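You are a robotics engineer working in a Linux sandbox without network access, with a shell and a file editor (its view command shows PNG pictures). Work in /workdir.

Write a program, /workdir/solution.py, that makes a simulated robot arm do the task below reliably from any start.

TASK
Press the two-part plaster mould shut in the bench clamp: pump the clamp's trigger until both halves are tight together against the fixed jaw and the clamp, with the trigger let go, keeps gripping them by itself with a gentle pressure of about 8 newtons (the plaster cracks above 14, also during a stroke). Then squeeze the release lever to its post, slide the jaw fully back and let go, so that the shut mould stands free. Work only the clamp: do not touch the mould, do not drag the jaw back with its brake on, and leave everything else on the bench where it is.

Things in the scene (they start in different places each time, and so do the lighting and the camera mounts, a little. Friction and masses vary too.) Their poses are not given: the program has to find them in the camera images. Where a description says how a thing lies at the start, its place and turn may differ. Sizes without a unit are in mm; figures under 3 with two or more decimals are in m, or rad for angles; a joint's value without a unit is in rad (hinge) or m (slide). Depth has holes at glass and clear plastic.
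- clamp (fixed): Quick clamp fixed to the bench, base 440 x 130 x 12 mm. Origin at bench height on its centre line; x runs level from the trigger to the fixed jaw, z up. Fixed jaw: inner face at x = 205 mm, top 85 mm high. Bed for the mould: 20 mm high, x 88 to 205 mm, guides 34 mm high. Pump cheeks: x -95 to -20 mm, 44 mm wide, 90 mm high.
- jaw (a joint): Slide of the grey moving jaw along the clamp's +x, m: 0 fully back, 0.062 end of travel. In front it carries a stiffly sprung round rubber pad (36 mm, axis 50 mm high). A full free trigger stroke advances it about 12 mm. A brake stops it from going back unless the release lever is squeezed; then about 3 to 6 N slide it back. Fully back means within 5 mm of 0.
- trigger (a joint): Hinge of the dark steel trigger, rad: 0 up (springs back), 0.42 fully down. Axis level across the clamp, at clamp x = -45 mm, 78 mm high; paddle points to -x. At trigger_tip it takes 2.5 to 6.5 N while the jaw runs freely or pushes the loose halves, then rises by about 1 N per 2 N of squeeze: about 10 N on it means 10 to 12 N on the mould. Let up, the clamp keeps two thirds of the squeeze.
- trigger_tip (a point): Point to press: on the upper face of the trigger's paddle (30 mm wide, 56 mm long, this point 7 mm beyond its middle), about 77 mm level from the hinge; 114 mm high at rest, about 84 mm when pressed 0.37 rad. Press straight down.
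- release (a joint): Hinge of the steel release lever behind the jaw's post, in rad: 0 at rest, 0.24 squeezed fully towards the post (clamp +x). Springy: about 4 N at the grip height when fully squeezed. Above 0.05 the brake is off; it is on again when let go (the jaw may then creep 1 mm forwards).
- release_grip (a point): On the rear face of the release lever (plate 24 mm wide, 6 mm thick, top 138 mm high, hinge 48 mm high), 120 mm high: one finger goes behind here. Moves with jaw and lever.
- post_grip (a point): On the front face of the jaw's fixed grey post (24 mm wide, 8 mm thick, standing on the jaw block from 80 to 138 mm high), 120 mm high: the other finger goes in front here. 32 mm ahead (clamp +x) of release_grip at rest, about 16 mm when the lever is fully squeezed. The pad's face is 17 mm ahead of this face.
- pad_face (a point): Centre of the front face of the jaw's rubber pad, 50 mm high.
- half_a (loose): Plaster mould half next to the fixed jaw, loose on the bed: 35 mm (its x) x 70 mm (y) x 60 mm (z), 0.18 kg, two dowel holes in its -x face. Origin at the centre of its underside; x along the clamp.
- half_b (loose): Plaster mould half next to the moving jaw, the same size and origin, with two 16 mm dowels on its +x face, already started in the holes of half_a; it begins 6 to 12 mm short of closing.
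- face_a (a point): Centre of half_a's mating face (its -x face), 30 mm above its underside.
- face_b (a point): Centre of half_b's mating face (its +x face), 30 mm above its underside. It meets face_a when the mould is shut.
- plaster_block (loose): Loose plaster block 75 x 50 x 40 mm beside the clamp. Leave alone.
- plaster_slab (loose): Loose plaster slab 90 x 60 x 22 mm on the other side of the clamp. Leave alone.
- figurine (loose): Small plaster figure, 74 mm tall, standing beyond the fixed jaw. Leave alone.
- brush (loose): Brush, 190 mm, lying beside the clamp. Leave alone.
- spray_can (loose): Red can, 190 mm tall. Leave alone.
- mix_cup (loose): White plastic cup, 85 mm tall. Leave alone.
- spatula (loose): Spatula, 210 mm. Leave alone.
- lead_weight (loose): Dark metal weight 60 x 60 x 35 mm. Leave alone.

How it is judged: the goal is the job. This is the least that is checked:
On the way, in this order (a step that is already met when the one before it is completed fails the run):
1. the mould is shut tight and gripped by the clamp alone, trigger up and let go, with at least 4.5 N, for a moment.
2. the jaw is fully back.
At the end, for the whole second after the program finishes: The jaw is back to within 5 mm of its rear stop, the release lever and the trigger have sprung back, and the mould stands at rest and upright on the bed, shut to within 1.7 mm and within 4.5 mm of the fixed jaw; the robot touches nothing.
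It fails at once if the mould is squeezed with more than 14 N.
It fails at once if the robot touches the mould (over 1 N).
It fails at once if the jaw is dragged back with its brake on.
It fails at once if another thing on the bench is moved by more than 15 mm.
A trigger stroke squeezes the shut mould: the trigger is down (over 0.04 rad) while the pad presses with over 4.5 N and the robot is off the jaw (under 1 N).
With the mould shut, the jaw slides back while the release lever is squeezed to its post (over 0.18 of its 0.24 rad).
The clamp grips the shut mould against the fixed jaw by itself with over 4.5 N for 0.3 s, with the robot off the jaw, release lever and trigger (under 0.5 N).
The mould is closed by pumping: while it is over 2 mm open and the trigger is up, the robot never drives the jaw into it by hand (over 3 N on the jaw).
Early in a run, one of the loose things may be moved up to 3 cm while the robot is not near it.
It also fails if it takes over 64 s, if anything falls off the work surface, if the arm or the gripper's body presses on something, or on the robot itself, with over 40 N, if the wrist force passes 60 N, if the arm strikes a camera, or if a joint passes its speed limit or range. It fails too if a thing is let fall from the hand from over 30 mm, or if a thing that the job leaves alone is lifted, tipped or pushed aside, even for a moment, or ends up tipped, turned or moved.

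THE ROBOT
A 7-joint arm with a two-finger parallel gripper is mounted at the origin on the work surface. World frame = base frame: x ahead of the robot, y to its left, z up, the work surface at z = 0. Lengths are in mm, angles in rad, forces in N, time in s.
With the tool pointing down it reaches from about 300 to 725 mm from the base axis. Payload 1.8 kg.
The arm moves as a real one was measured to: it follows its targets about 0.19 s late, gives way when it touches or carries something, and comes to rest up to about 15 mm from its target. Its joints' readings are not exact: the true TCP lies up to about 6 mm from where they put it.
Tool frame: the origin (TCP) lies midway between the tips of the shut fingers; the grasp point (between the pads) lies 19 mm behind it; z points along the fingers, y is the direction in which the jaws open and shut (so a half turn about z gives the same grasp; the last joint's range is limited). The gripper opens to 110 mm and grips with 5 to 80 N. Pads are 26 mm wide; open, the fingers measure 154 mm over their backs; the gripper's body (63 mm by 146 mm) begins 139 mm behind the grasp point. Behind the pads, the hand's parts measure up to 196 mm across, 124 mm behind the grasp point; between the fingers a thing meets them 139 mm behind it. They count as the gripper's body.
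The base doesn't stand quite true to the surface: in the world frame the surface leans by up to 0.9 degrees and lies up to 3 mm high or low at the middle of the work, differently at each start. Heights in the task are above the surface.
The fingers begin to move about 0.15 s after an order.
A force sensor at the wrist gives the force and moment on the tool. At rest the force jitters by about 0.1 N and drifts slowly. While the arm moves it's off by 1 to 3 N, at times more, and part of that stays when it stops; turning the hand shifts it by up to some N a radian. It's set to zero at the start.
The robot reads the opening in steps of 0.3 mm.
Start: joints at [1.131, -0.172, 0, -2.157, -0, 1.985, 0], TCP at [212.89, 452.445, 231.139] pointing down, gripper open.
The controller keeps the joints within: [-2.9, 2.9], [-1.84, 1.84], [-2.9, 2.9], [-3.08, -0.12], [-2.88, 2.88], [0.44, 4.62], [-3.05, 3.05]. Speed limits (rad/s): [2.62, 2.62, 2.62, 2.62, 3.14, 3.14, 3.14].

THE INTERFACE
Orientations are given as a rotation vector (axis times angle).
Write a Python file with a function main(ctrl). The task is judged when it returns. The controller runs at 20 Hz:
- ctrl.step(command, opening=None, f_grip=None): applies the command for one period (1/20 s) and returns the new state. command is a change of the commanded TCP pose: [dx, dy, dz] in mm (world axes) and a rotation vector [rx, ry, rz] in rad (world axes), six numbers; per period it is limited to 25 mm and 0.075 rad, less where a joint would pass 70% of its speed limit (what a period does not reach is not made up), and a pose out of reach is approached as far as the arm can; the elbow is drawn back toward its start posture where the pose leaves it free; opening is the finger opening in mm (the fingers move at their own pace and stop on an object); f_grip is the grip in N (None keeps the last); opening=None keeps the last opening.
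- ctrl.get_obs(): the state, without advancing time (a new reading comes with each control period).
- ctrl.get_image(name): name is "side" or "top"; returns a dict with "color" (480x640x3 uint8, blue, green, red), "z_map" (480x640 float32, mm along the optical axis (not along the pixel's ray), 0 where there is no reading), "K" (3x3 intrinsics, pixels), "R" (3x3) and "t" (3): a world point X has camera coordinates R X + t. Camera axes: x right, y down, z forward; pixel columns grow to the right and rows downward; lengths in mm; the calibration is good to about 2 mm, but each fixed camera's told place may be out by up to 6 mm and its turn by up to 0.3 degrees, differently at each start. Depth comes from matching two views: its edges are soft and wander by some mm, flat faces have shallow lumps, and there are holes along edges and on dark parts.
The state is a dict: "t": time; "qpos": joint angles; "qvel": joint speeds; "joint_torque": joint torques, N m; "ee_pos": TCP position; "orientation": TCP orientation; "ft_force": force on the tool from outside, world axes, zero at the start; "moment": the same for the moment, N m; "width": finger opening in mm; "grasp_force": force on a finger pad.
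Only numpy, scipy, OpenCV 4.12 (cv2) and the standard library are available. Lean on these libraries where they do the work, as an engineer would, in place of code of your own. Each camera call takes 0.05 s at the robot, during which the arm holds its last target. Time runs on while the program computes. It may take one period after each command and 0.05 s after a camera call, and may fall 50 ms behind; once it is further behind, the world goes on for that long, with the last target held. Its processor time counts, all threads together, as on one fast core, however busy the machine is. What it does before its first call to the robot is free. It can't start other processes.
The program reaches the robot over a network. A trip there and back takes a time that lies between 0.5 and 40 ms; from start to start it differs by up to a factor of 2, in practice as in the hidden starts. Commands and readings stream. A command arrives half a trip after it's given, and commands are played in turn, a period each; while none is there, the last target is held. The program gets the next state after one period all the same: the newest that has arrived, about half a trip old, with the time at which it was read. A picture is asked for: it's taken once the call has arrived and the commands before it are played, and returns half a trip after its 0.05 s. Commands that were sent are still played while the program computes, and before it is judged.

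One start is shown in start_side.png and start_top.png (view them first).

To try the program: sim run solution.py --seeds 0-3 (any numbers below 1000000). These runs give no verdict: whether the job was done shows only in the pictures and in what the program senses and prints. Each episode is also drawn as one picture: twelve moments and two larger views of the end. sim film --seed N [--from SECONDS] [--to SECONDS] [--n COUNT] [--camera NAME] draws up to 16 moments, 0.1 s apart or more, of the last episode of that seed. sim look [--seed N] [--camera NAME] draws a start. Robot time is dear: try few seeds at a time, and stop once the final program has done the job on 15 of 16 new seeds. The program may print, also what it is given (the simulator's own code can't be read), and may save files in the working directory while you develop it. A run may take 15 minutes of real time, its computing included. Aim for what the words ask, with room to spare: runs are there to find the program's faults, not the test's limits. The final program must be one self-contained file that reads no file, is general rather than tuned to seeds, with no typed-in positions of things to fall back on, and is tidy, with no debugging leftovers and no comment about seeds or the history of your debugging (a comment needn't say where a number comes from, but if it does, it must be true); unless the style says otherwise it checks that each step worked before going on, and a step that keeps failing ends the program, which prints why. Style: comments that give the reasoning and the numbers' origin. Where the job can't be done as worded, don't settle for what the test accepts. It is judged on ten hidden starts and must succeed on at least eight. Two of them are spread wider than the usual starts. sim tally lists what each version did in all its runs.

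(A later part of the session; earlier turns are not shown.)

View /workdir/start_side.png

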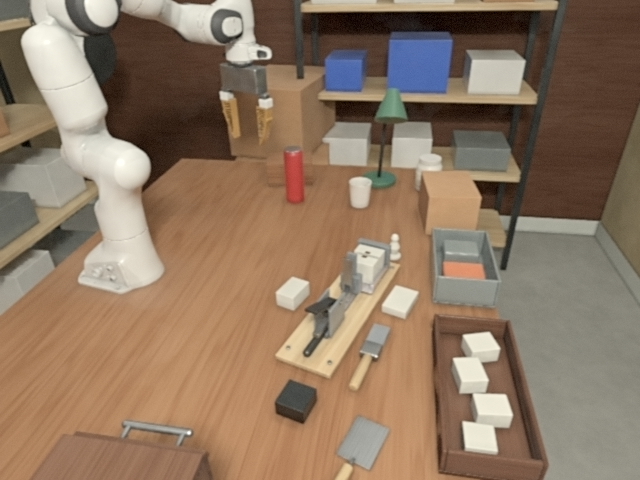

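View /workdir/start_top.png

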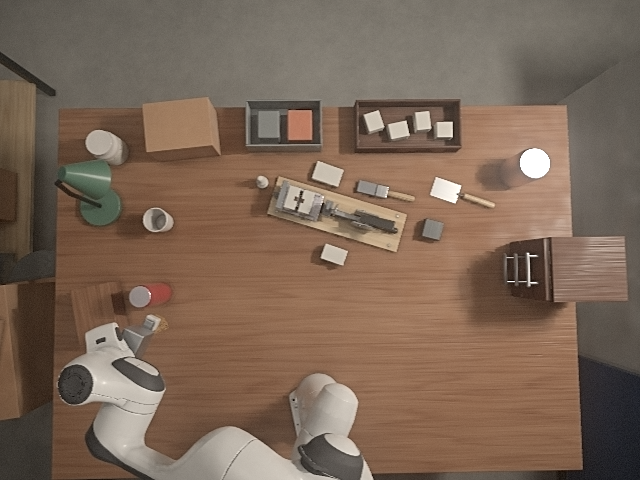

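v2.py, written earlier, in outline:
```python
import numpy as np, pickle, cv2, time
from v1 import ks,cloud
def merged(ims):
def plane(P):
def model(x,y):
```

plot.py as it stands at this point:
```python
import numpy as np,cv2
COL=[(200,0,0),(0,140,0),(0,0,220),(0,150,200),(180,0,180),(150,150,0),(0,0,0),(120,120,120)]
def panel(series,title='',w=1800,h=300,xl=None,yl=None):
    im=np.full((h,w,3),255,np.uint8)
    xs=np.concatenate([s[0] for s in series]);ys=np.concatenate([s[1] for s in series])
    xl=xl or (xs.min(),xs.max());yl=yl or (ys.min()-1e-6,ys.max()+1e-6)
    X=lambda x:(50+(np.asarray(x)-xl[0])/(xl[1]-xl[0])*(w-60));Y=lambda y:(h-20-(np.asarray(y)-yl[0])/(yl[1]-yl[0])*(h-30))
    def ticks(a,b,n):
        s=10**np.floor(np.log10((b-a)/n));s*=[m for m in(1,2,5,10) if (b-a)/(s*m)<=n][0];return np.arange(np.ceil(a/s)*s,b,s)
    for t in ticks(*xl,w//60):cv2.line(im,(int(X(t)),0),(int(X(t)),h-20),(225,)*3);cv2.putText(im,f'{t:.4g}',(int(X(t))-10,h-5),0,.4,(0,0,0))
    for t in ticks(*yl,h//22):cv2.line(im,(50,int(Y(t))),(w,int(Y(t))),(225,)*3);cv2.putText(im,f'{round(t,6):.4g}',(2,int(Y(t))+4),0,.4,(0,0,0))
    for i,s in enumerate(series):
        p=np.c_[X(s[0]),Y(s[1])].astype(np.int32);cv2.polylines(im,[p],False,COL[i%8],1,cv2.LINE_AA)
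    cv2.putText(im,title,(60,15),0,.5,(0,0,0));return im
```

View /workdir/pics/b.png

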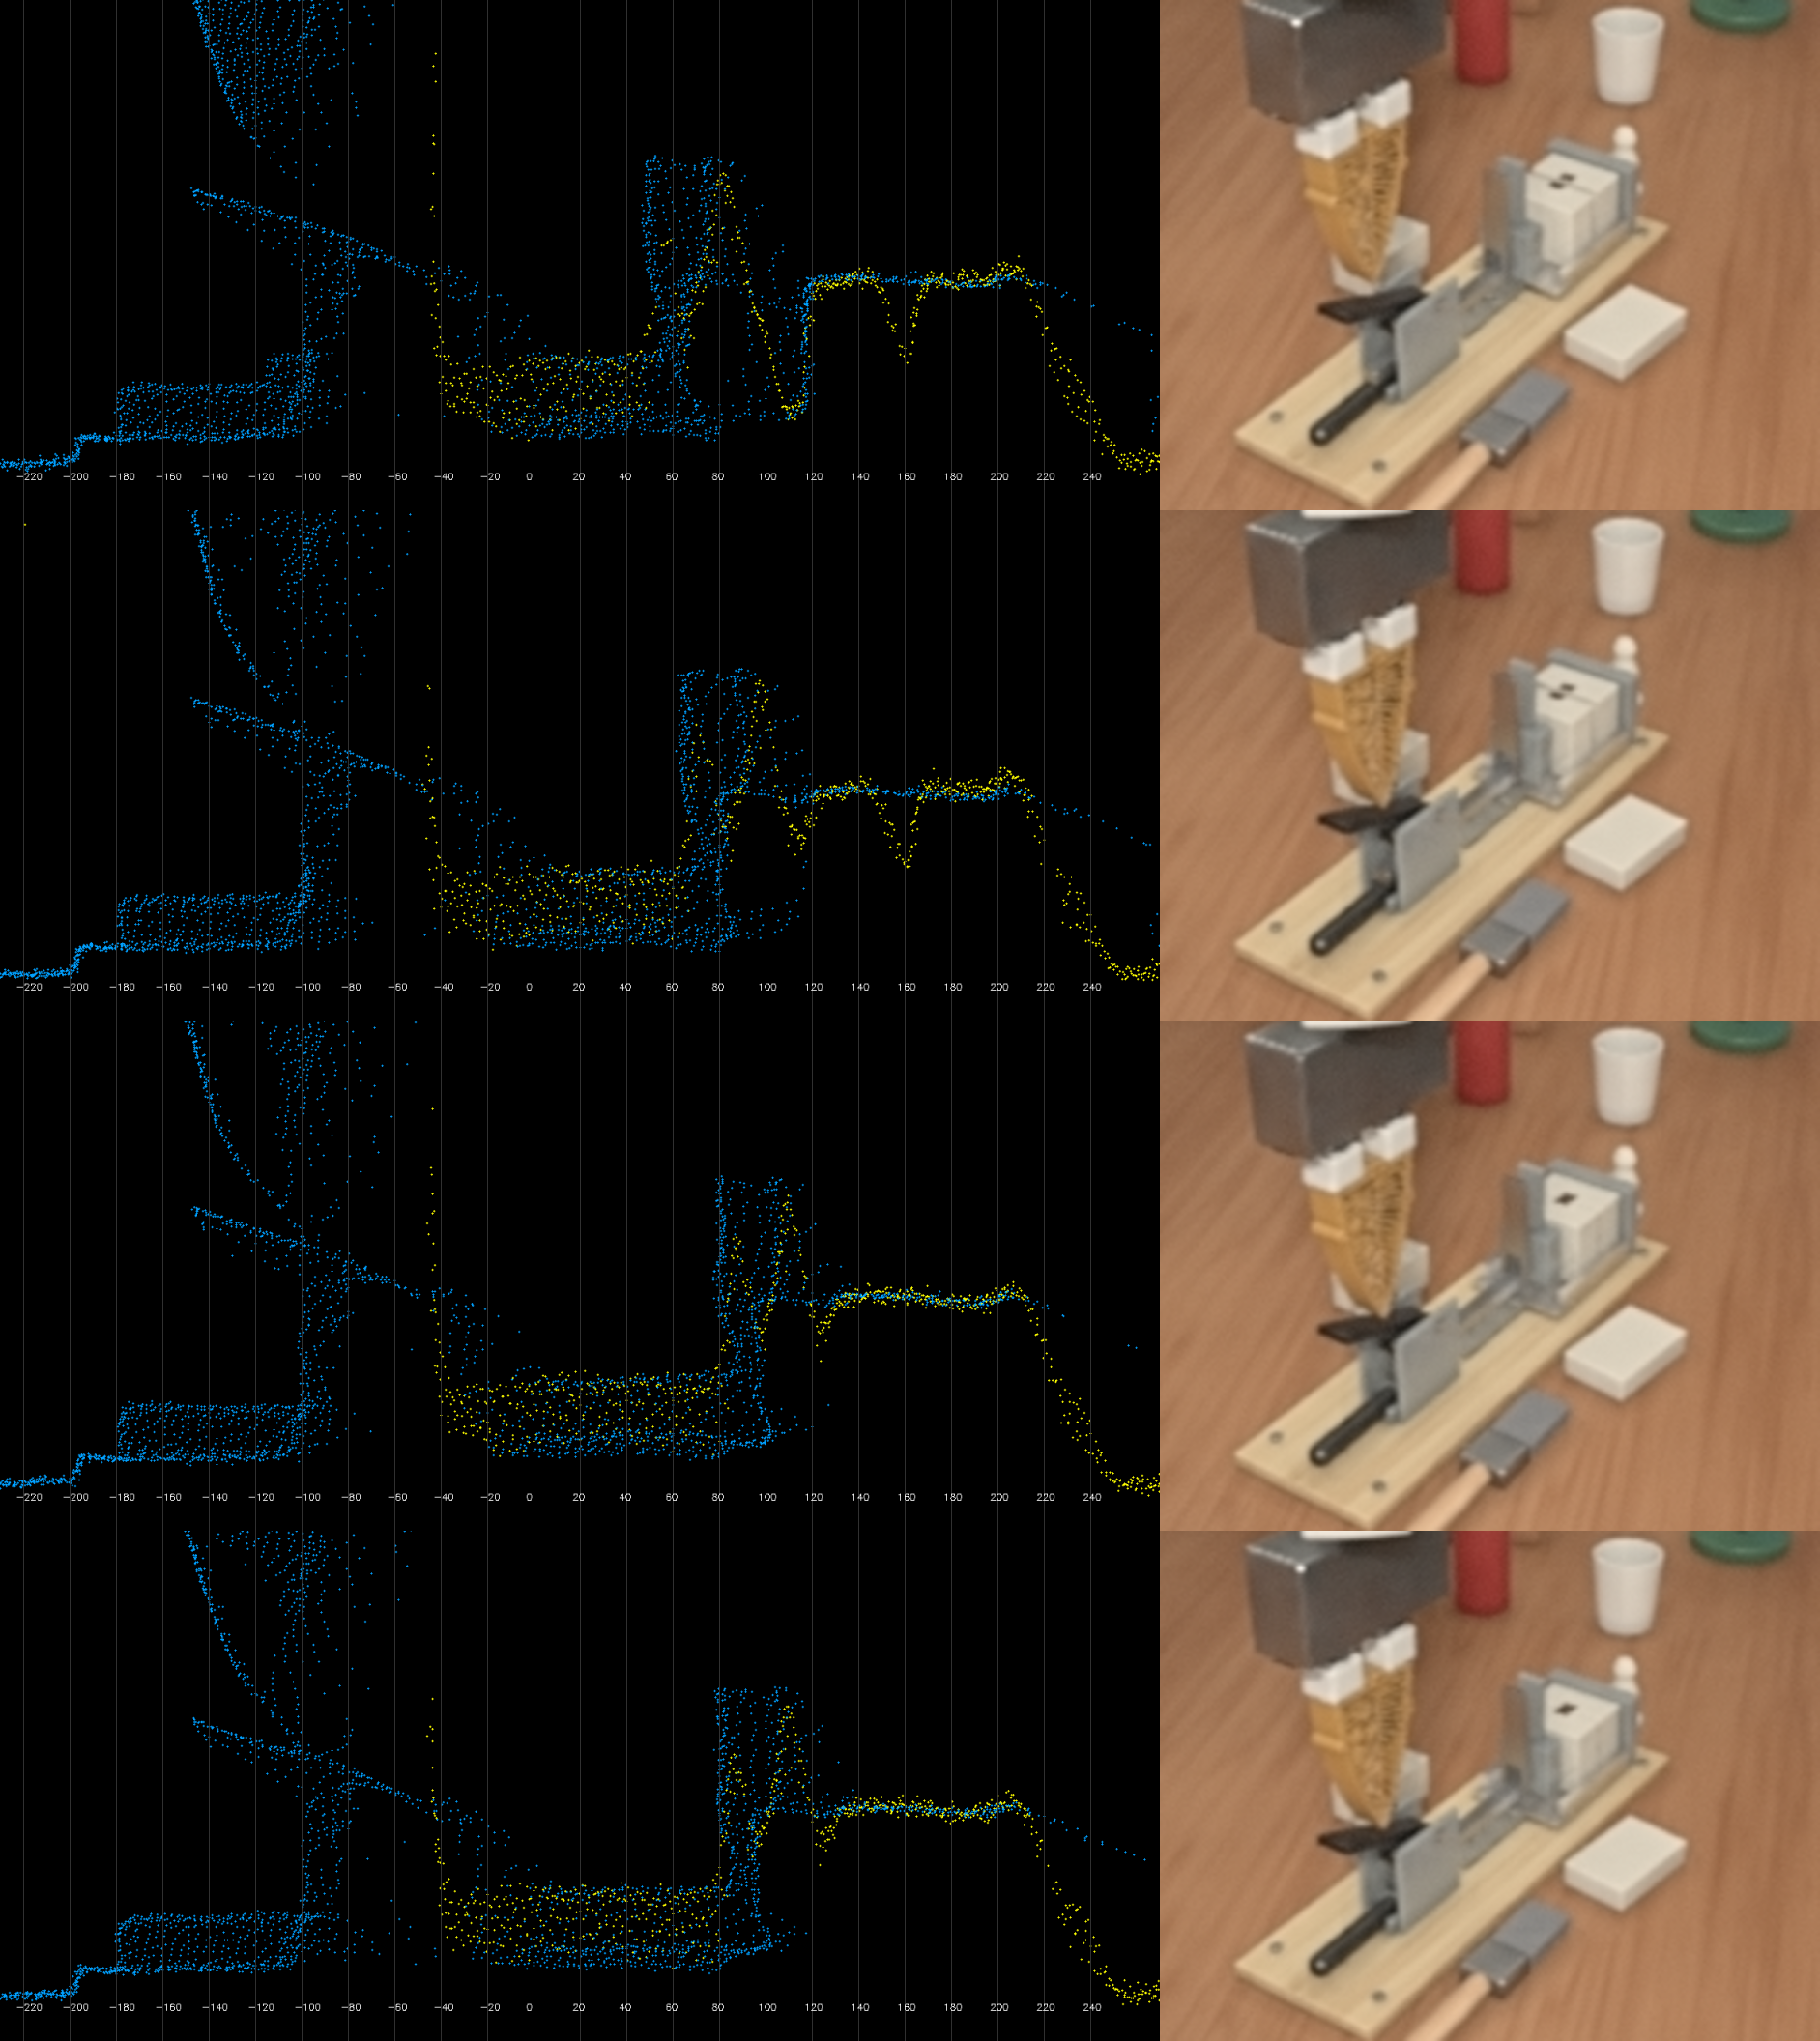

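```bash
cd /workdir; cat > v4.py <<'E'
import numpy as np, pickle, cv2, time
from v2 import *
from scipy.optimize import minimize
def board(im,c,pose,BX=27):
    col=cv2.GaussianBlur(im['color'],(0,0),.6)+5;f=np.log(col[...,1]/col[...,2])
    eye=-im['R'].T@im['t']
    s=np.linspace(-1,1,50)*.95;e=np.linspace(-1,1,25)*.9
    pts=np.vstack([np.c_[BX+220*s,0*s+k*65] for k in(-1,1)]+[np.c_[0*e+BX+k*220,65*e] for k in(-1,1)])
    nr=np.vstack([np.tile(v,(n,1)) for v,n in(((0,-1),50),((0,1),50),((-1,0),25),((1,0),25))])
    def W(p,q):
        q=np.atleast_2d(q);cs,sn=np.cos(q[:,2:]),np.sin(q[:,2:]);return np.stack([q[:,:1]+cs*p[:,0]-sn*p[:,1],q[:,1:2]+sn*p[:,0]+cs*p[:,1]],-1)
    w=W(pts,pose)[0];facing=((W(pts+nr,pose)[0]-w)*(eye[:2]-w)).sum(1)>0;h=np.where(facing,0,12)
    def samp(p,q):
        w=W(p,q);X=np.dstack([w,w@c[:2]+c[2]+h]);u=(X@im['R'].T+im['t'])@im['K'].T
        return cv2.remap(f,(u[...,:2]/u[...,2:]).astype(np.float32),None,cv2.INTER_LINEAR)
    sc=lambda q:np.clip(samp(pts-3*nr,q)-samp(pts+3*nr,q),-.02,.15).mean(1)
    for st in(3,1,.33):
        g=np.mgrid[-5:6,-5:6,-5:6].reshape(3,-1).T*[st,st,st/200]+pose;v=sc(g);pose=g[v.argmax()]
    return pose,v.max()
if __name__=='__main__':
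  for k in ks:
    d=pickle.load(open(f'data/cap_{k}.pkl','rb'))
    for n in('top','side'):
        im=merged(d[n]);ok=im['z_map']>0;P=cloud(im)[ok];c=plane(P);h=P[:,2]-P[:,:2]@c[:2]-c[2]
        if n=='top':b=np.array(coarse(P,h)[1:])
        t=time.time();(x0,y0,a),v=board(im,c,b);t=time.time()-t
        # along the surface normal
        Q=P[:,:2]+h[:,None]*c[:2]
        x=(Q[:,0]-x0)*np.cos(a)+(Q[:,1]-y0)*np.sin(a);y=-(Q[:,0]-x0)*np.sin(a)+(Q[:,1]-y0)*np.cos(a)
        m=(abs(y)<8)&(x>-135)&(x<-70)&(abs(h-(114-(x+122)*.38))<7);pf=np.polyfit(x[m]+122,h[m],1)
        m=(abs(y)<7)&(x>15)&(x<100)&(h>100)&(h<130);lv=np.percentile(x[m],[20,35,50])
        m=(x>135)&(x<200)&(h>65)&(abs(y)<45);my=np.percentile(y[m],[3,97]).mean()
        m=(abs(y)<50)&(x>-210)&(x<-180)&(h>3)&(h<9)
        m2=(abs(y)<30)&(x>195)&(x<235)&(h>55)&(h<70)&(x>210)
        print(k,n,np.round([x0,y0,np.degrees(a),v,t],2),'paddle',pf.round(3),'lever',lv.round(1),'my',my.round(1),'end',np.median(x[m]).round(1),np.median(x[m2]).round(1))
E
python3 v4.py
```

```text
10442 top [ 4.455e+02 -4.517e+01  6.771e+01  1.300e-01  1.600e-01] paddle [ -0.409 111.98 ] lever [77.4 78.7 80.4] my -1.4 end -193.5 219.6
10442 side [ 4.3683e+02 -4.4500e+01  6.8290e+01  5.0000e-02  1.4000e-01] paddle [ -0.336 110.496] lever [51.5 52.  53.7] my -5.7 end -195.6 nan
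30625 top [4.2917e+02 1.2783e+02 1.1047e+02 1.4000e-01 1.1000e-01] paddle [ -0.444 114.122] lever [44.  48.6 63.1] my -0.4 end -194.0 223.2
30625 side [4.3350e+02 1.2850e+02 1.1057e+02 9.0000e-02 1.4000e-01] paddle [ -0.379 107.955] lever [33.3 34.2 34.6] my 0.5 end -200.8 230.7
907 top [5.8917e+02 4.8500e+01 7.1140e+01 1.3000e-01 1.0000e-01] paddle [ -0.384 112.238] lever [48.  67.6 69.2] my 0.7 end -193.3 225.7
907 side [5.8717e+02 5.5500e+01 7.1330e+01 7.0000e-02 1.0000e-01] paddle [ -0.373 112.263] lever [42.3 42.8 43.6] my -4.5 end -193.6 234.2
20492 top [ 5.5783e+02 -9.7160e+01  9.3720e+01  1.1000e-01  1.0000e-01] paddle [ -0.416 112.774] lever [50.1 61.9 68.8] my -0.4 end -195.5 219.1
20492 side [ 5.5983e+02 -9.2160e+01  9.3720e+01  9.0000e-02  1.4000e-01] paddle [ -0.416 112.676] lever [41.9 42.5 42.8] my -0.8 end -192.7 nan
23946 top [ 4.995e+02 -3.184e+01  7.066e+01  1.300e-01  9.000e-02] paddle [ -0.385 109.666] lever [66.5 67.3 69.1] my -1.5 end -197.9 220.5
23946 side [ 4.9583e+02 -3.8840e+01  7.1240e+01  5.0000e-02  9.0000e-02] paddle [ -0.392 112.568] lever [41.5 42.  43.1] my -7.7 end -192.2 nan
16738 top [5.1583e+02 1.3350e+02 7.9910e+01 1.2000e-01 1.2000e-01] paddle [ -0.349 110.72 ] lever [49.  54.6 67.6] my -0.9 end -191.9 218.8
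16738 side [5.1217e+02 1.3950e+02 8.0290e+01 6.0000e-02 1.5000e-01] paddle [ -0.391 112.12 ] lever [43.1 43.5 44. ] my -1.6 end -195.1 nan
numpy/_core/fromnumeric.py:3860: RuntimeWarning: Mean of empty slice.
  return _methods._mean(a, axis=axis, dtype=dtype,
numpy/_core/_methods.py:144: RuntimeWarning: invalid value encountered in scalar divide
  ret = ret.dtype.type(ret / rcount)
```

```bash
cd /workdir; cat > v5.py <<'E'
import numpy as np, pickle, cv2
from v4 import *
rows=[]
for k in ks:
    d=pickle.load(open(f'data/cap_{k}.pkl','rb'));out=[]
    for n in('top','side'):
        im=merged(d[n]);ok=im['z_map']>0;P=cloud(im)[ok];c=plane(P);h=P[:,2]-P[:,:2]@c[:2]-c[2]
        if n=='top':b=np.array(coarse(P,h)[1:])
        (x0,y0,a),v=board(im,c,b,30)
        gx,gy=np.meshgrid(np.arange(-220,280,1.),np.arange(90,-91,-1.))
        W=np.stack([x0+gx*np.cos(a)-gy*np.sin(a),y0+gx*np.sin(a)+gy*np.cos(a)],-1);W=np.dstack([W,W@c[:2]+c[2]+12])
        q=(W@im['R'].T+im['t'])@im['K'].T;q=(q[...,:2]/q[...,2:]).astype(np.float32)
        r=cv2.remap(im['color'],q,None,cv2.INTER_CUBIC);f=np.log((r[...,1]+5)/(r[...,2]+5))
        for o in (np.clip(r,0,255).astype(np.uint8),cv2.cvtColor(np.clip((f+.4)*600,0,255).astype(np.uint8),cv2.COLOR_GRAY2BGR)):
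            for x in range(30,471,20):o[[25,155],x:x+4]=(255,0,0)
            for y in range(25,156,20):o[y:y+4,[30,470]]=(255,0,0)
            out.append(o)
    rows.append(np.hstack(out))
cv2.imwrite('pics/b.png',np.vstack(rows))
E
python3 v5.py
```

View /workdir/pics/b.png

```text
/workdir/v5.py:13: RuntimeWarning: invalid value encountered in log
  r=cv2.remap(im['color'],q,None,cv2.INTER_CUBIC);f=np.log((r[...,1]+5)/(r[...,2]+5))
/workdir/v5.py:14: RuntimeWarning: invalid value encountered in cast
  for o in (np.clip(r,0,255).astype(np.uint8),cv2.cvtColor(np.clip((f+.4)*600,0,255).astype(np.uint8),cv2.COLOR_GRAY2BGR)):
```

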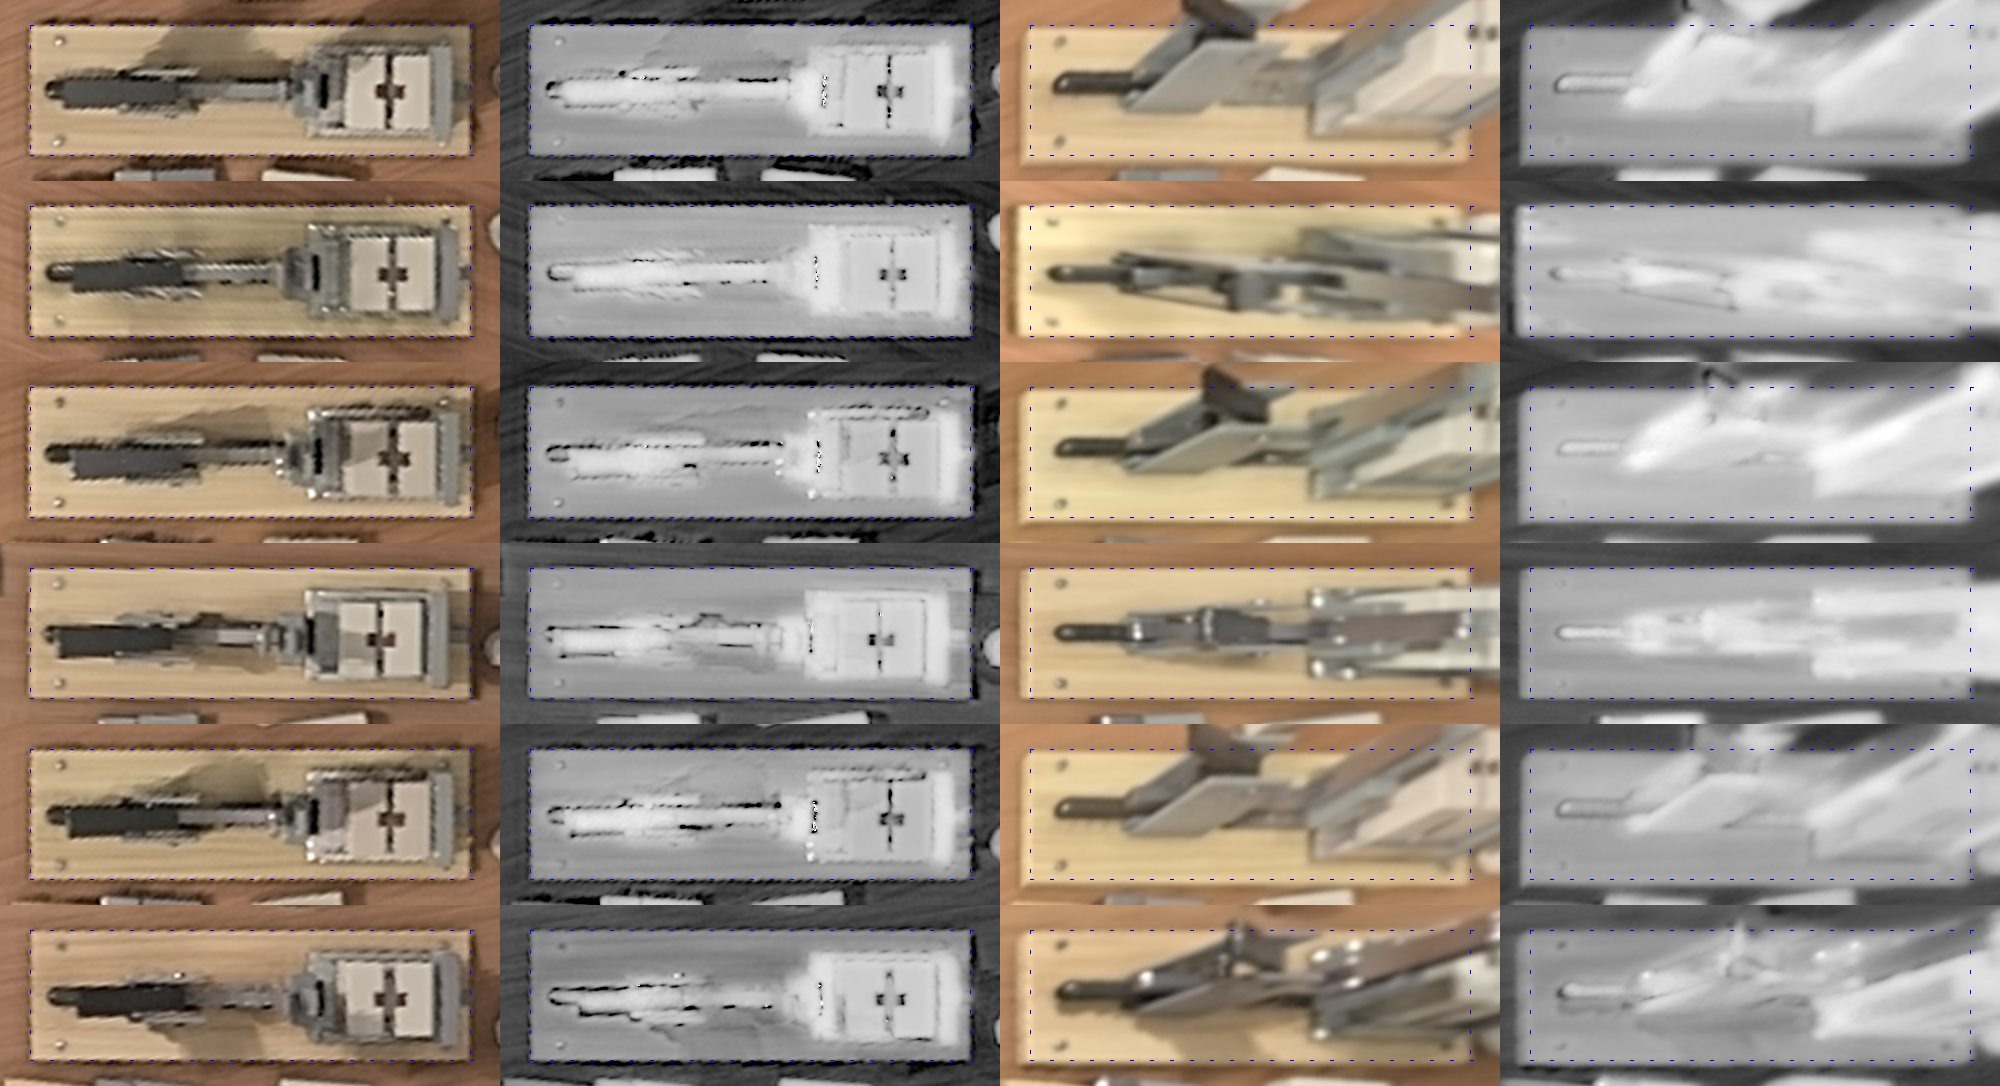

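```bash
cd /workdir; cat > solution.py <<'E'
"""Shut a plaster mould in a quick clamp by pumping its trigger, then open the clamp again.

1. Find the clamp in both cameras.
2. Pump with the shut fingers. The first stroke runs to the trigger's stop, which tells where
   the hinge is and how much torque the free jaw takes. Torque beyond that is squeeze.
3. Let go, and check that the mould is shut and the jaw stays on it.
4. Pinch release lever and post, slide the jaw to its rear stop, let go, and check.

Units are mm, N, s and rad. Unless called world, positions and forces are in the clamp's frame:
x from trigger to fixed jaw, z up from the bench.
"""
import cv2
import numpy as np
from scipy.spatial.transform import Rotation

DT = 0.05

# Clamp geometry from the task description.
BOARD_HALF = np.array([220.0, 65.0])
BOARD_TOP = 12.0
HINGE_X, HINGE_Z = -45.0, 78.0
TIP_ARM, TIP_Z = 77.0, 114.0      # trigger_tip at rest: level distance from the hinge, height
TRIGGER_RANGE = 0.42
POST_SHUT_X = 205.0 - 2 * 35.0 - 17.0   # post's front face: fixed jaw, less two halves and pad
LEVER_SHUT_X = POST_SHUT_X - 32.0       # release lever's rear face, at rest
JAW_TRAVEL = 62.0

# Clamp geometry measured in the depth images.
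BOARD_CENTRE_X = 30.0
PADDLE_SLOPE = 0.39               # rad, at rest
LEVER_BACK_X = 34.0               # release lever's rear face with the jaw fully back
DRIVE_RADIUS = 45.0               # jaw advance per rad of trigger, so also Nmm per N of squeeze

# The clamp keeps two thirds of the peak, so 11.5 N leaves 7.7 N and is 2.5 N short of cracking.
PEAK_SQUEEZE = 11.5
SPRING_RATE = 100.0

TRAVEL_Z = 235.0                  # fingertips clear the tallest loose thing, the 190 mm can
CLEAR_Z = 165.0                   # fingertips clear the post, 138 mm


class Failure(Exception):
    """A step did not work and it is not safe or useful to go on."""


# ---------------------------------------------------------------- vision

class View:
    """A few frames of one camera, averaged against noise and holes, as world points."""

    def __init__(self, ctrl, name, frames=3):
        shots = [ctrl.get_image(name) for _ in range(frames)]
        self.K, self.R, self.t = (np.asarray(shots[0][key], float) for key in "KRt")
        self.color = np.mean([s["color"] for s in shots], axis=0, dtype=np.float32)
        depths = np.stack([s["z_map"] for s in shots])
        count = (depths > 0).sum(axis=0)
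        self.valid = count > 0
        depth = depths.sum(axis=0) / np.maximum(count, 1)
        v, u = np.indices(depth.shape)
        rays = np.dstack([u, v, np.ones_like(u)]) @ np.linalg.inv(self.K).T
        self.points = (rays * depth[..., None] - self.t) @ self.R

    def pixels(self, world):
        q = (world @ self.R.T + self.t) @ self.K.T
        return (q[..., :2] / q[..., 2:]).astype(np.float32)


class Frame:
    """The clamp's frame: a place and a heading on the bench plane z = a x + b y + c."""

    def __init__(self, pose, plane):
        x, y, self.yaw = pose
        self.origin = np.array([x, y, plane @ [x, y, 1.0]])
        up = np.array([-plane[0], -plane[1], 1.0])
        ahead = np.array([np.cos(self.yaw), np.sin(self.yaw), 0.0])
        ahead[2] = plane[:2] @ ahead[:2]
        up, ahead = up / np.linalg.norm(up), ahead / np.linalg.norm(ahead)
        self.axes = np.column_stack([ahead, np.cross(up, ahead), up])

    def local(self, world):
        return (world - self.origin) @ self.axes


def bench_plane(view):
    """Fit the bench within the arm's reach, shedding the things on it with a shrinking band."""
    p = view.points[view.valid][::5]
    reach = np.hypot(p[:, 0], p[:, 1])
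    p = p[(p[:, 0] > 200) & (reach > 300) & (reach < 750) & (np.abs(p[:, 2]) < 30)]
    if len(p) < 1000:
        raise Failure("the bench is not visible")
    rows = np.column_stack([p[:, :2], np.ones(len(p))])
    keep = np.ones(len(p), bool)
    for band in (12, 8, 6, 5, 5):
        plane = np.linalg.lstsq(rows[keep], p[keep, 2], rcond=None)[0]
        keep = np.abs(rows @ plane - p[:, 2]) < band
    return plane


def heights(view, plane):
    return view.points[..., 2] - view.points[..., :2] @ plane[:2] - plane[2]


def clamp_relief(x, y):
    """Rough height of the clamp seen from above; zero outside its board."""
    z = np.zeros(x.shape, np.float32)
    for x0, x1, half_width, top in (
            (BOARD_CENTRE_X - BOARD_HALF[0], BOARD_CENTRE_X + BOARD_HALF[0], BOARD_HALF[1], 12),
            (-20, 88, 8, 40),       # bar
            (-95, -20, 22, 80),     # pump
            (45, 85, 14, 100),      # jaw, blurred over its possible places
            (125, 205, 35, 80),     # mould
            (205, 217, 45, 85)):    # fixed jaw
        z[(x > x0) & (x < x1) & (np.abs(y) < half_width)] = top
    paddle = (x > -142) & (x < -60) & (np.abs(y) < 15)
    z[paddle] = TIP_Z - (x[paddle] - HINGE_X + TIP_ARM) * np.tan(PADDLE_SLOPE)
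    return z


def match_relief(view, plane):
    """Coarse (x, y, yaw): slide and turn the clamp's relief over the bench's height map."""
    cell, half = 5.0, 52                            # the template holds the board at any heading
    edges = np.arange(-100, 1050, cell), np.arange(-800, 800, cell)
    h = heights(view, plane)
    use = view.valid & (h > -20) & (h < 170)        # neither floor nor robot
    x, y = view.points[use][:, :2].T
    total = np.histogram2d(x, y, edges, weights=h[use])[0]
    relief = (total / np.maximum(np.histogram2d(x, y, edges)[0], 1)).astype(np.float32)
    dx, dy = np.mgrid[-half:half + 1, -half:half + 1] * cell
    fits = []
    for yaw in np.radians(np.arange(0, 360, 4)):
        c, s = np.cos(yaw), np.sin(yaw)
        template = clamp_relief(c * dx + s * dy, c * dy - s * dx)
        mask = (template > 0).astype(np.float32)
        cost = cv2.matchTemplate(relief, template, cv2.TM_SQDIFF, mask=mask) / mask.sum()
        least, _, (j, i), _ = cv2.minMaxLoc(cost)
        fits.append((least, edges[0][i + half] + cell / 2, edges[1][j + half] + cell / 2, yaw))
    least, *pose = min(fits)
    if least > 27.0 ** 2:                           # true matches leave about 20 mm rms
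        raise Failure("nothing on the bench has the clamp's shape")
    return np.array(pose)


def fit_board(view, plane, pose):
    """Refine (x, y, yaw) on the outline of the clamp's board; colour edges are sharper than depth."""
    # The board is yellower than the bench. Green over red shows that in light and shadow alike.
    color = cv2.GaussianBlur(view.color, (0, 0), 0.6) + 5
    yellow = np.log(color[..., 1] / color[..., 2])
    yellow[view.valid & (heights(view, plane) > 2 * BOARD_TOP)] = np.nan    # hides the outline
    outline, normals = [], []
    for normal, count in (((0, 1), 50), ((0, -1), 50), ((1, 0), 25), ((-1, 0), 25)):
        along = np.outer(np.linspace(-0.92, 0.92, count), normal[::-1])
        outline.append((along + normal) * BOARD_HALF + [BOARD_CENTRE_X, 0])
        normals.append(np.tile(normal, (count, 1)))
    outline, normals = np.vstack(outline), np.vstack(normals)
    # Where the camera sees the board's side, the outline is its lower edge, else its upper one.
    eye = Frame(pose, plane).local(-view.R.T @ view.t)
    lift = np.where(((eye[:2] - outline) * normals).sum(axis=1) > 0, 0.0, BOARD_TOP)

    def sample(p, poses):
        c, s = np.cos(poses[:, 2:]), np.sin(poses[:, 2:])
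        x = poses[:, :1] + c * p[:, 0] - s * p[:, 1]
        y = poses[:, 1:2] + s * p[:, 0] + c * p[:, 1]
        world = np.dstack([x, y, plane[0] * x + plane[1] * y + plane[2] + lift])
        return cv2.remap(yellow, view.pixels(world), None, cv2.INTER_LINEAR)

    grid = np.mgrid[-5:6, -5:6, -5:6].reshape(3, -1).T * [1, 1, 1 / BOARD_HALF[0]]
    for pitch in (3.0, 0.7):
        poses = pose + pitch * grid
        step = sample(outline - 3 * normals, poses) - sample(outline + 3 * normals, poses)
        score = np.nan_to_num(np.clip(step, -0.02, 0.15)).mean(axis=1)
        pose = poses[score.argmax()]
    return pose


def find_clamp(ctrl):
    """Return the clamp's frame for the arm, and the same as the side camera alone has it."""
    top, side = View(ctrl, "top"), View(ctrl, "side")
    top_plane, side_plane = bench_plane(top), bench_plane(side)
    top_pose = fit_board(top, top_plane, match_relief(top, top_plane))
    side_pose = fit_board(side, side_plane, top_pose)
    if np.linalg.norm((top_pose - side_pose)[:2]) > 25:     # each may be out by about 12 mm
        raise Failure("the cameras disagree about where the clamp is")
    # The cameras' mounting errors are independent, so their mean is better than either.
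    frame = Frame((top_pose + side_pose) / 2, (top_plane + side_plane) / 2)
    side_frame = Frame(side_pose, side_plane)
    return frame, side_frame, lever_x(side, side_frame)


def lever_x(view, frame):
    """Where the release lever's rear face is, which tells the jaw's position."""
    x, y, z = frame.local(view.points[view.valid]).T
    x = x[(np.abs(y) < 8) & (z > 100) & (z < 130) & (x > 10) & (x < 110)]
    if len(x) < 15:
        raise Failure("the release lever is not visible")
    # Soft depth edges and the post add points ahead of the face, never behind it.
    return float(np.median(x[x < np.percentile(x, 20) + 4]))


# ---------------------------------------------------------------- arm

class Arm:
    """The robot in the clamp's frame, with a force zero that can be renewed."""

    def __init__(self, ctrl, frame):
        self.ctrl, self.frame = ctrl, frame
        self.obs = ctrl.get_obs()
        self.target = self.pos
        self.zero = np.zeros(3)

    @property
    def pos(self):
        return self.frame.local(self.obs["ee_pos"])

    @property
    def force(self):
        return self.obs["ft_force"] @ self.frame.axes - self.zero

    def step(self, shift=(0, 0, 0), turn=(0, 0, 0), opening=None):
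        self.target = self.target + shift
        self.obs = self.ctrl.step(np.r_[self.frame.axes @ shift, turn], opening, 20.0)

    def hold(self, seconds):
        """Stand still and return the mean force."""
        forces = []
        for _ in range(round(seconds / DT)):
            self.step()
            forces.append(self.force)
        return np.mean(forces, axis=0)

    def tare(self):
        self.zero = self.zero + self.hold(0.3)

    def glide(self, goal, seconds, turn=np.zeros(3), opening=None):
        """Move the target on a line, starting and ending softly."""
        shift = goal - self.target
        s = np.linspace(0, 1, round(seconds / DT) + 1)
        for share in np.diff(s * s * (3 - 2 * s)):
            self.step(share * shift, share * turn, opening)

    def rise(self, z, seconds):
        self.glide(np.r_[self.target[:2], z], seconds)

    def turn_to_clamp(self):
        """The turn that points the fingers down and lets them open along the clamp."""
        now = Rotation.from_rotvec(self.obs["orientation"])
        turns = [(Rotation.from_matrix(self.frame.axes @ [[0, s, 0], [s, 0, 0], [0, 0, -1]])
                  * now.inv()).as_rotvec() for s in (1, -1)]
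        return min(turns, key=np.linalg.norm)

    def descend(self, goal):
        """Sink to goal in free air, steering out the sideways error on the way.

        Joint friction makes that error depend on the direction of travel, so it is corrected
        while moving down, the direction in which the work is then done.
        """
        for _ in range(round(6 / DT)):
            error = goal - self.pos
            if error[2] > -2.0:
                break
            speed = np.clip(-2.0 * error[2], 14.0, 70.0)
            self.step(np.r_[0.12 * error[:2], -speed * DT])
            if self.force[2] > 8.0:
                raise Failure("the fingers hit something on the way down")
        self.hold(0.3)
        if np.linalg.norm(goal - self.pos) > 6.0:
            raise Failure("the arm did not reach its place over the clamp")


# ---------------------------------------------------------------- pumping

def paddle_z(arm_length, angle):
    """Height of the paddle's upper face at a level distance from the hinge."""
    offset = (TIP_Z - HINGE_Z) * np.cos(PADDLE_SLOPE) - TIP_ARM * np.sin(PADDLE_SLOPE)
    slope = PADDLE_SLOPE - angle
    return HINGE_Z + arm_length * np.tan(slope) + offset / np.cos(slope)


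class Pump:
    """Works the trigger, and weighs the squeeze by the torque about the trigger's hinge."""

    def __init__(self, arm):
        self.arm = arm
        self.offset = np.zeros(3)   # the fingertip's true place less its reported one
        self.free_torque = None

    def angle(self, pos):
        x, _, z = pos + self.offset
        reach, rise = HINGE_X - x, z - HINGE_Z
        face = (TIP_Z - HINGE_Z) * np.cos(PADDLE_SLOPE) - TIP_ARM * np.sin(PADDLE_SLOPE)
        return PADDLE_SLOPE - np.arctan2(rise, reach) + np.arcsin(face / np.hypot(reach, rise))

    def torque(self, pos, force):
        """Torque on the trigger less its spring's growth. Fingertip friction counts in it."""
        x, _, z = pos + self.offset
        return force[2] * (HINGE_X - x) + force[0] * (z - HINGE_Z) - SPRING_RATE * self.angle(pos)

    def squeeze(self):
        return (self.torque(self.arm.pos, self.arm.force) - self.free_torque) / DRIVE_RADIUS

    def let_up(self):
        arm = self.arm
        arm.rise(TIP_Z + 17 - self.offset[2], 1.0)
        arm.hold(0.4)
        if self.angle(arm.pos) > -0.04:
            raise Failure("the fingers did not leave the trigger")

    def first_stroke(self):
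        arm = self.arm
        arm.tare()
        trace = []
        while arm.force[2] < 8.5:
            if arm.target[2] < 40:
                raise Failure("the fingers missed the trigger")
            arm.step([0, 0, -SPEED * DT])
            trace.append(np.r_[arm.pos, arm.force])
        bottom = arm.pos
        pos, force = np.hsplit(np.array(trace), 2)
        touch = np.flatnonzero(force[:, 2] < 0.7)[-1]
        touch = (pos[touch] + pos[touch + 1]) / 2
        drag = touch[0] - bottom[0]
        reach = np.arange(40, 110, 0.1)
        miss = paddle_z(reach, 0) - paddle_z(reach + drag, TRIGGER_RANGE) - (touch[2] - bottom[2])
        reach = reach[np.abs(miss).argmin()]
        self.offset = np.array([HINGE_X - reach - touch[0], 0, paddle_z(reach, 0) - touch[2]])
        free = [self.torque(p, f) for p, f in zip(pos, force) if 0.15 < self.angle(p) < 0.36]
        self.free_torque = np.median(free)
        print(f"offset {self.offset.round(1)} reach {reach:.1f} free {self.free_torque:.0f}")
        self.let_up()

    def stroke(self):
        """One stroke; True if it ended on the wanted squeeze."""
        arm = self.arm
        arm.tare()
        recent = [self.squeeze()] * 3
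        while self.angle(arm.pos) < 0.38 and np.mean(recent[-3:]) < PEAK_SQUEEZE - 0.4:
            if arm.target[2] < 40:
                raise Failure("the trigger does not move")
            speed = np.interp(np.mean(recent[-2:]), [2.5, 6.0], [14.0, 3.0])
            arm.step([0, 0, -speed * DT])
            recent.append(self.squeeze())
        force = arm.hold(0.4)
        squeeze = (self.torque(arm.pos, force) - self.free_torque) / DRIVE_RADIUS
        print(f"t {arm.obs['t']:.1f} angle {self.angle(arm.pos):.3f} squeeze {squeeze:.1f} F {force.round(1)}")
        self.let_up()
        return np.mean(recent[-3:]) >= PEAK_SQUEEZE - 0.4

SPEED = 12.0

# ---------------------------------------------------------------- releasing

def release(arm, offset):
    grip = np.array([POST_SHUT_X - 11.0, 0.0, 112.0]) - offset
    arm.tare()
    arm.descend(grip)
    arm.tare()
    for opening in np.r_[np.arange(70, 8, -2.0), [0] * 10]:
        arm.step(opening=opening)
    print("pinch", arm.obs["width"], arm.obs["grasp_force"], arm.force.round(1), (arm.pos + offset).round(1))
    start = arm.pos
    while arm.force[0] < 12 and start[0] - arm.target[0] < 90:
        arm.step([-20 * DT, 0, 0])
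    arm.hold(0.3)
    print("slid", arm.obs["width"], arm.force.round(1), (arm.pos + offset).round(1), start[0] - arm.pos[0])
    while arm.force[0] > 6:
        arm.step([15 * DT, 0, 0])
    for _ in range(20):
        arm.step(opening=70)
    arm.rise(CLEAR_Z + 20, 1.0)
    arm.hold(0.4)


def work(ctrl):
    frame, side_frame, lever = find_clamp(ctrl)
    print("clamp", frame.origin.round(1), np.degrees(frame.yaw), "side", frame.local(side_frame.origin).round(1), "lever", lever)
    arm = Arm(ctrl, frame)
    press = np.array([HINGE_X - TIP_ARM, 0.0, TRAVEL_Z])
    arm.glide(press, 2.5, arm.turn_to_clamp(), opening=0.0)
    arm.hold(0.3)
    arm.glide(np.r_[press[:2], CLEAR_Z + 15], 0.7, arm.turn_to_clamp())
    arm.tare()
    arm.descend(np.r_[press[:2], TIP_Z + 14])
    pump = Pump(arm)
    pump.first_stroke()
    for _ in range(7):
        if pump.stroke():
            break
    else:
        raise Failure("the mould never resisted")
    arm.rise(CLEAR_Z + 15, 0.7)
    arm.glide(np.array([POST_SHUT_X - 11.0, 0, CLEAR_Z + 15]), 1.5, opening=70.0)
    arm.hold(0.3)
    print("lever shut", lever_x(View(ctrl, "side"), side_frame))
    release(arm, pump.offset)
    print("lever back", lever_x(View(ctrl, "side"), side_frame), arm.obs["t"])


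def main(ctrl):
    try:
        work(ctrl)
    except Failure as failure:
        print("Stopped:", failure)
E
cat > wrap.py <<'E'

import pickle as _pk, sys as _sys
_main=main
class _C:
    def __init__(s,c):s.c=c;s.log=[];s.ims=[];s.cmd=np.zeros(3);s.frame=None;s.pump=None
    def get_obs(s):return s.c.get_obs()
    def get_image(s,n):
        i=s.c.get_image(n)
        if len(s.ims)<21:s.ims.append((n,len(s.log),i))
        return i
    def step(s,c,o=None,f=None):
        r=s.c.step(c,o,f);s.cmd=s.cmd+c[:3]
        fr=_sys._getframe(1);names=[]
        while fr is not None and len(names)<5:
            names.append(fr.f_code.co_name);me=fr.f_locals.get('self')
            if isinstance(me,Arm):s.frame=me.frame
            if isinstance(me,Pump):s.pump=me
            fr=fr.f_back
        s.log.append(dict(r,c=s.cmd,tag='/'.join(names)));return r
def main(ctrl):
    c=_C(ctrl)
    try:_main(c)
    finally:
        k=int(abs(c.ims[0][2]['t'][0])*1000)%100000;print('key',k)
        _pk.dump(dict(log=c.log,ims=c.ims,O=c.frame.origin,A=c.frame.axes,off=c.pump.offset,free=c.pump.free_torque),open(f'data/run_{k}.pkl','wb'))
E
cat > p2.py <<'E'
import pickle,numpy as np,cv2,sys
from plot import panel
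import solution as S
def load(k):
    D=pickle.load(open(f'data/run_{k}.pkl','rb'));L=D['log'];g=lambda k:np.array([l[k] for l in L])
    t=g('t');p=(g('ee_pos')-D['O'])@D['A'];c=g('c')@D['A']+p[0];f=g('ft_force')@D['A'];tag=g('tag')
    z=np.zeros(3);F=f.copy();i=0
    T=np.array(['tare' in x for x in tag])
    for i in range(1,len(t)):
        if T[i-1] and not T[i]:z=f[i-6:i].mean(0)
        F[i]=f[i]-z
    return D,g,t,p,c,F,tag
if __name__=='__main__':
  cols=[]
  for k in sys.argv[1:]:
    D,g,t,p,c,F,tag=load(k);P=S.Pump(None);P.offset=D['off'];w=1900//len(sys.argv[1:])
    m=np.array(['stroke' in x for x in tag]);ang=np.array([P.angle(q) if mm else 0 for q,mm in zip(p,m)]);tq=np.array([P.torque(q,f)+S.SPRING_RATE*P.angle(q) if mm else 0 for q,f,mm in zip(p,F,m)])
    st=[i for i in range(1,len(t)) if m[i] and 'tare' in tag[i-1] and 'tare' not in tag[i]]+[np.flatnonzero(m)[-1]]
    q=p+D['off']
    cols.append(np.vstack([panel([(t,F[:,i]) for i in range(3)],f'{k} F xyz',w=w,yl=(-8,15)),panel([(t,q[:,2]),(t,q[:,0]),(t,g('width')),(t,g('grasp_force'))],'z x width gf',w=w,yl=(0,150)),panel([(t,q[:,1])]+[(t,(p-c)[:,i]) for i in range(3)],'y, p-c',w=w,yl=(-20,25)),
      panel([(ang[a:b],tq[a:b]) for a,b in zip(st,st[1:])],'torque vs angle',w=w,h=500,xl=(-.1,.45),yl=(-50,950))]))
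  cv2.imwrite('pics/c.png',np.hstack(cols))
E
cat solution.py wrap.py > dev.py; sim run dev.py --seeds 0-1; python3 p2.py 10442 30625
```

View /workdir/pics/c.png

```text
seed 0: ran (44.18 s, 0.39 s of it while the program computed)
  peaks (forces smoothed over 0.04 s; joint_speed as a share of its limit): {'wrist_N': 13.84, 'joint_speed': 0.28}
  printed:
    clamp [440.  -47.2   4. ] 67.93489115964422 side [-1.4  4.3 -1.1] lever 54.31306517418333
    offset [1.5 0.  0.5] reach 75.6 free 390
    t 18.1 angle 0.411 squeeze 3.8 F [-3.   2.7  7.5]
    t 26.1 angle 0.181 squeeze 12.0 F [-2.2  3.9 12.7]
    lever shut 85.23642180654173
    pinch 14.308 19.2163588386029 [ 1.4 -0.2 -0.3] [109.5  -0.6 110.2]
    slid 14.6 [13.5  2.2  0.6] [ 58.2  -0.7 110. ] 51.26745902833926
    lever back 34.05278895901794 42.6333
    key 10442
seed 1: ran (51.23 s, 0.38 s of it while the program computed)
  peaks (forces smoothed over 0.04 s; joint_speed as a share of its limit): {'wrist_N': 15.27, 'joint_speed': 0.17}
  printed:
    clamp [432.4 125.5  -3.7] 110.34623545496332 side [-0.8 -2.1  0.2] lever 37.68138493580116
    offset [10.   0.  -5.9] reach 67.2 free 397
    t 17.8 angle 0.420 squeeze 2.9 F [-1.8  2.4  7.9]
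    t 24.9 angle 0.384 squeeze 6.2 F [-1.7  3.1 10. ]
    t 33.3 angle 0.177 squeeze 11.5 F [-1.2  4.3 13.6]
    lever shut 79.73143279755193
    pinch 14.308 19.019731990993023 [ 0.7 -0.  -0.4] [109.   -0.3 109.9]
    slid 14.892 [13.5  4.8  4.3] [ 57.6  -0.7 109.8] 51.4700706791297
    lever back 29.68527105144951 49.675
    key 30625
seed 0 drawn, picture: /workdir/pics/film_9_0.png
seed 1 drawn, picture: /workdir/pics/film_9_1.png
2 run
```

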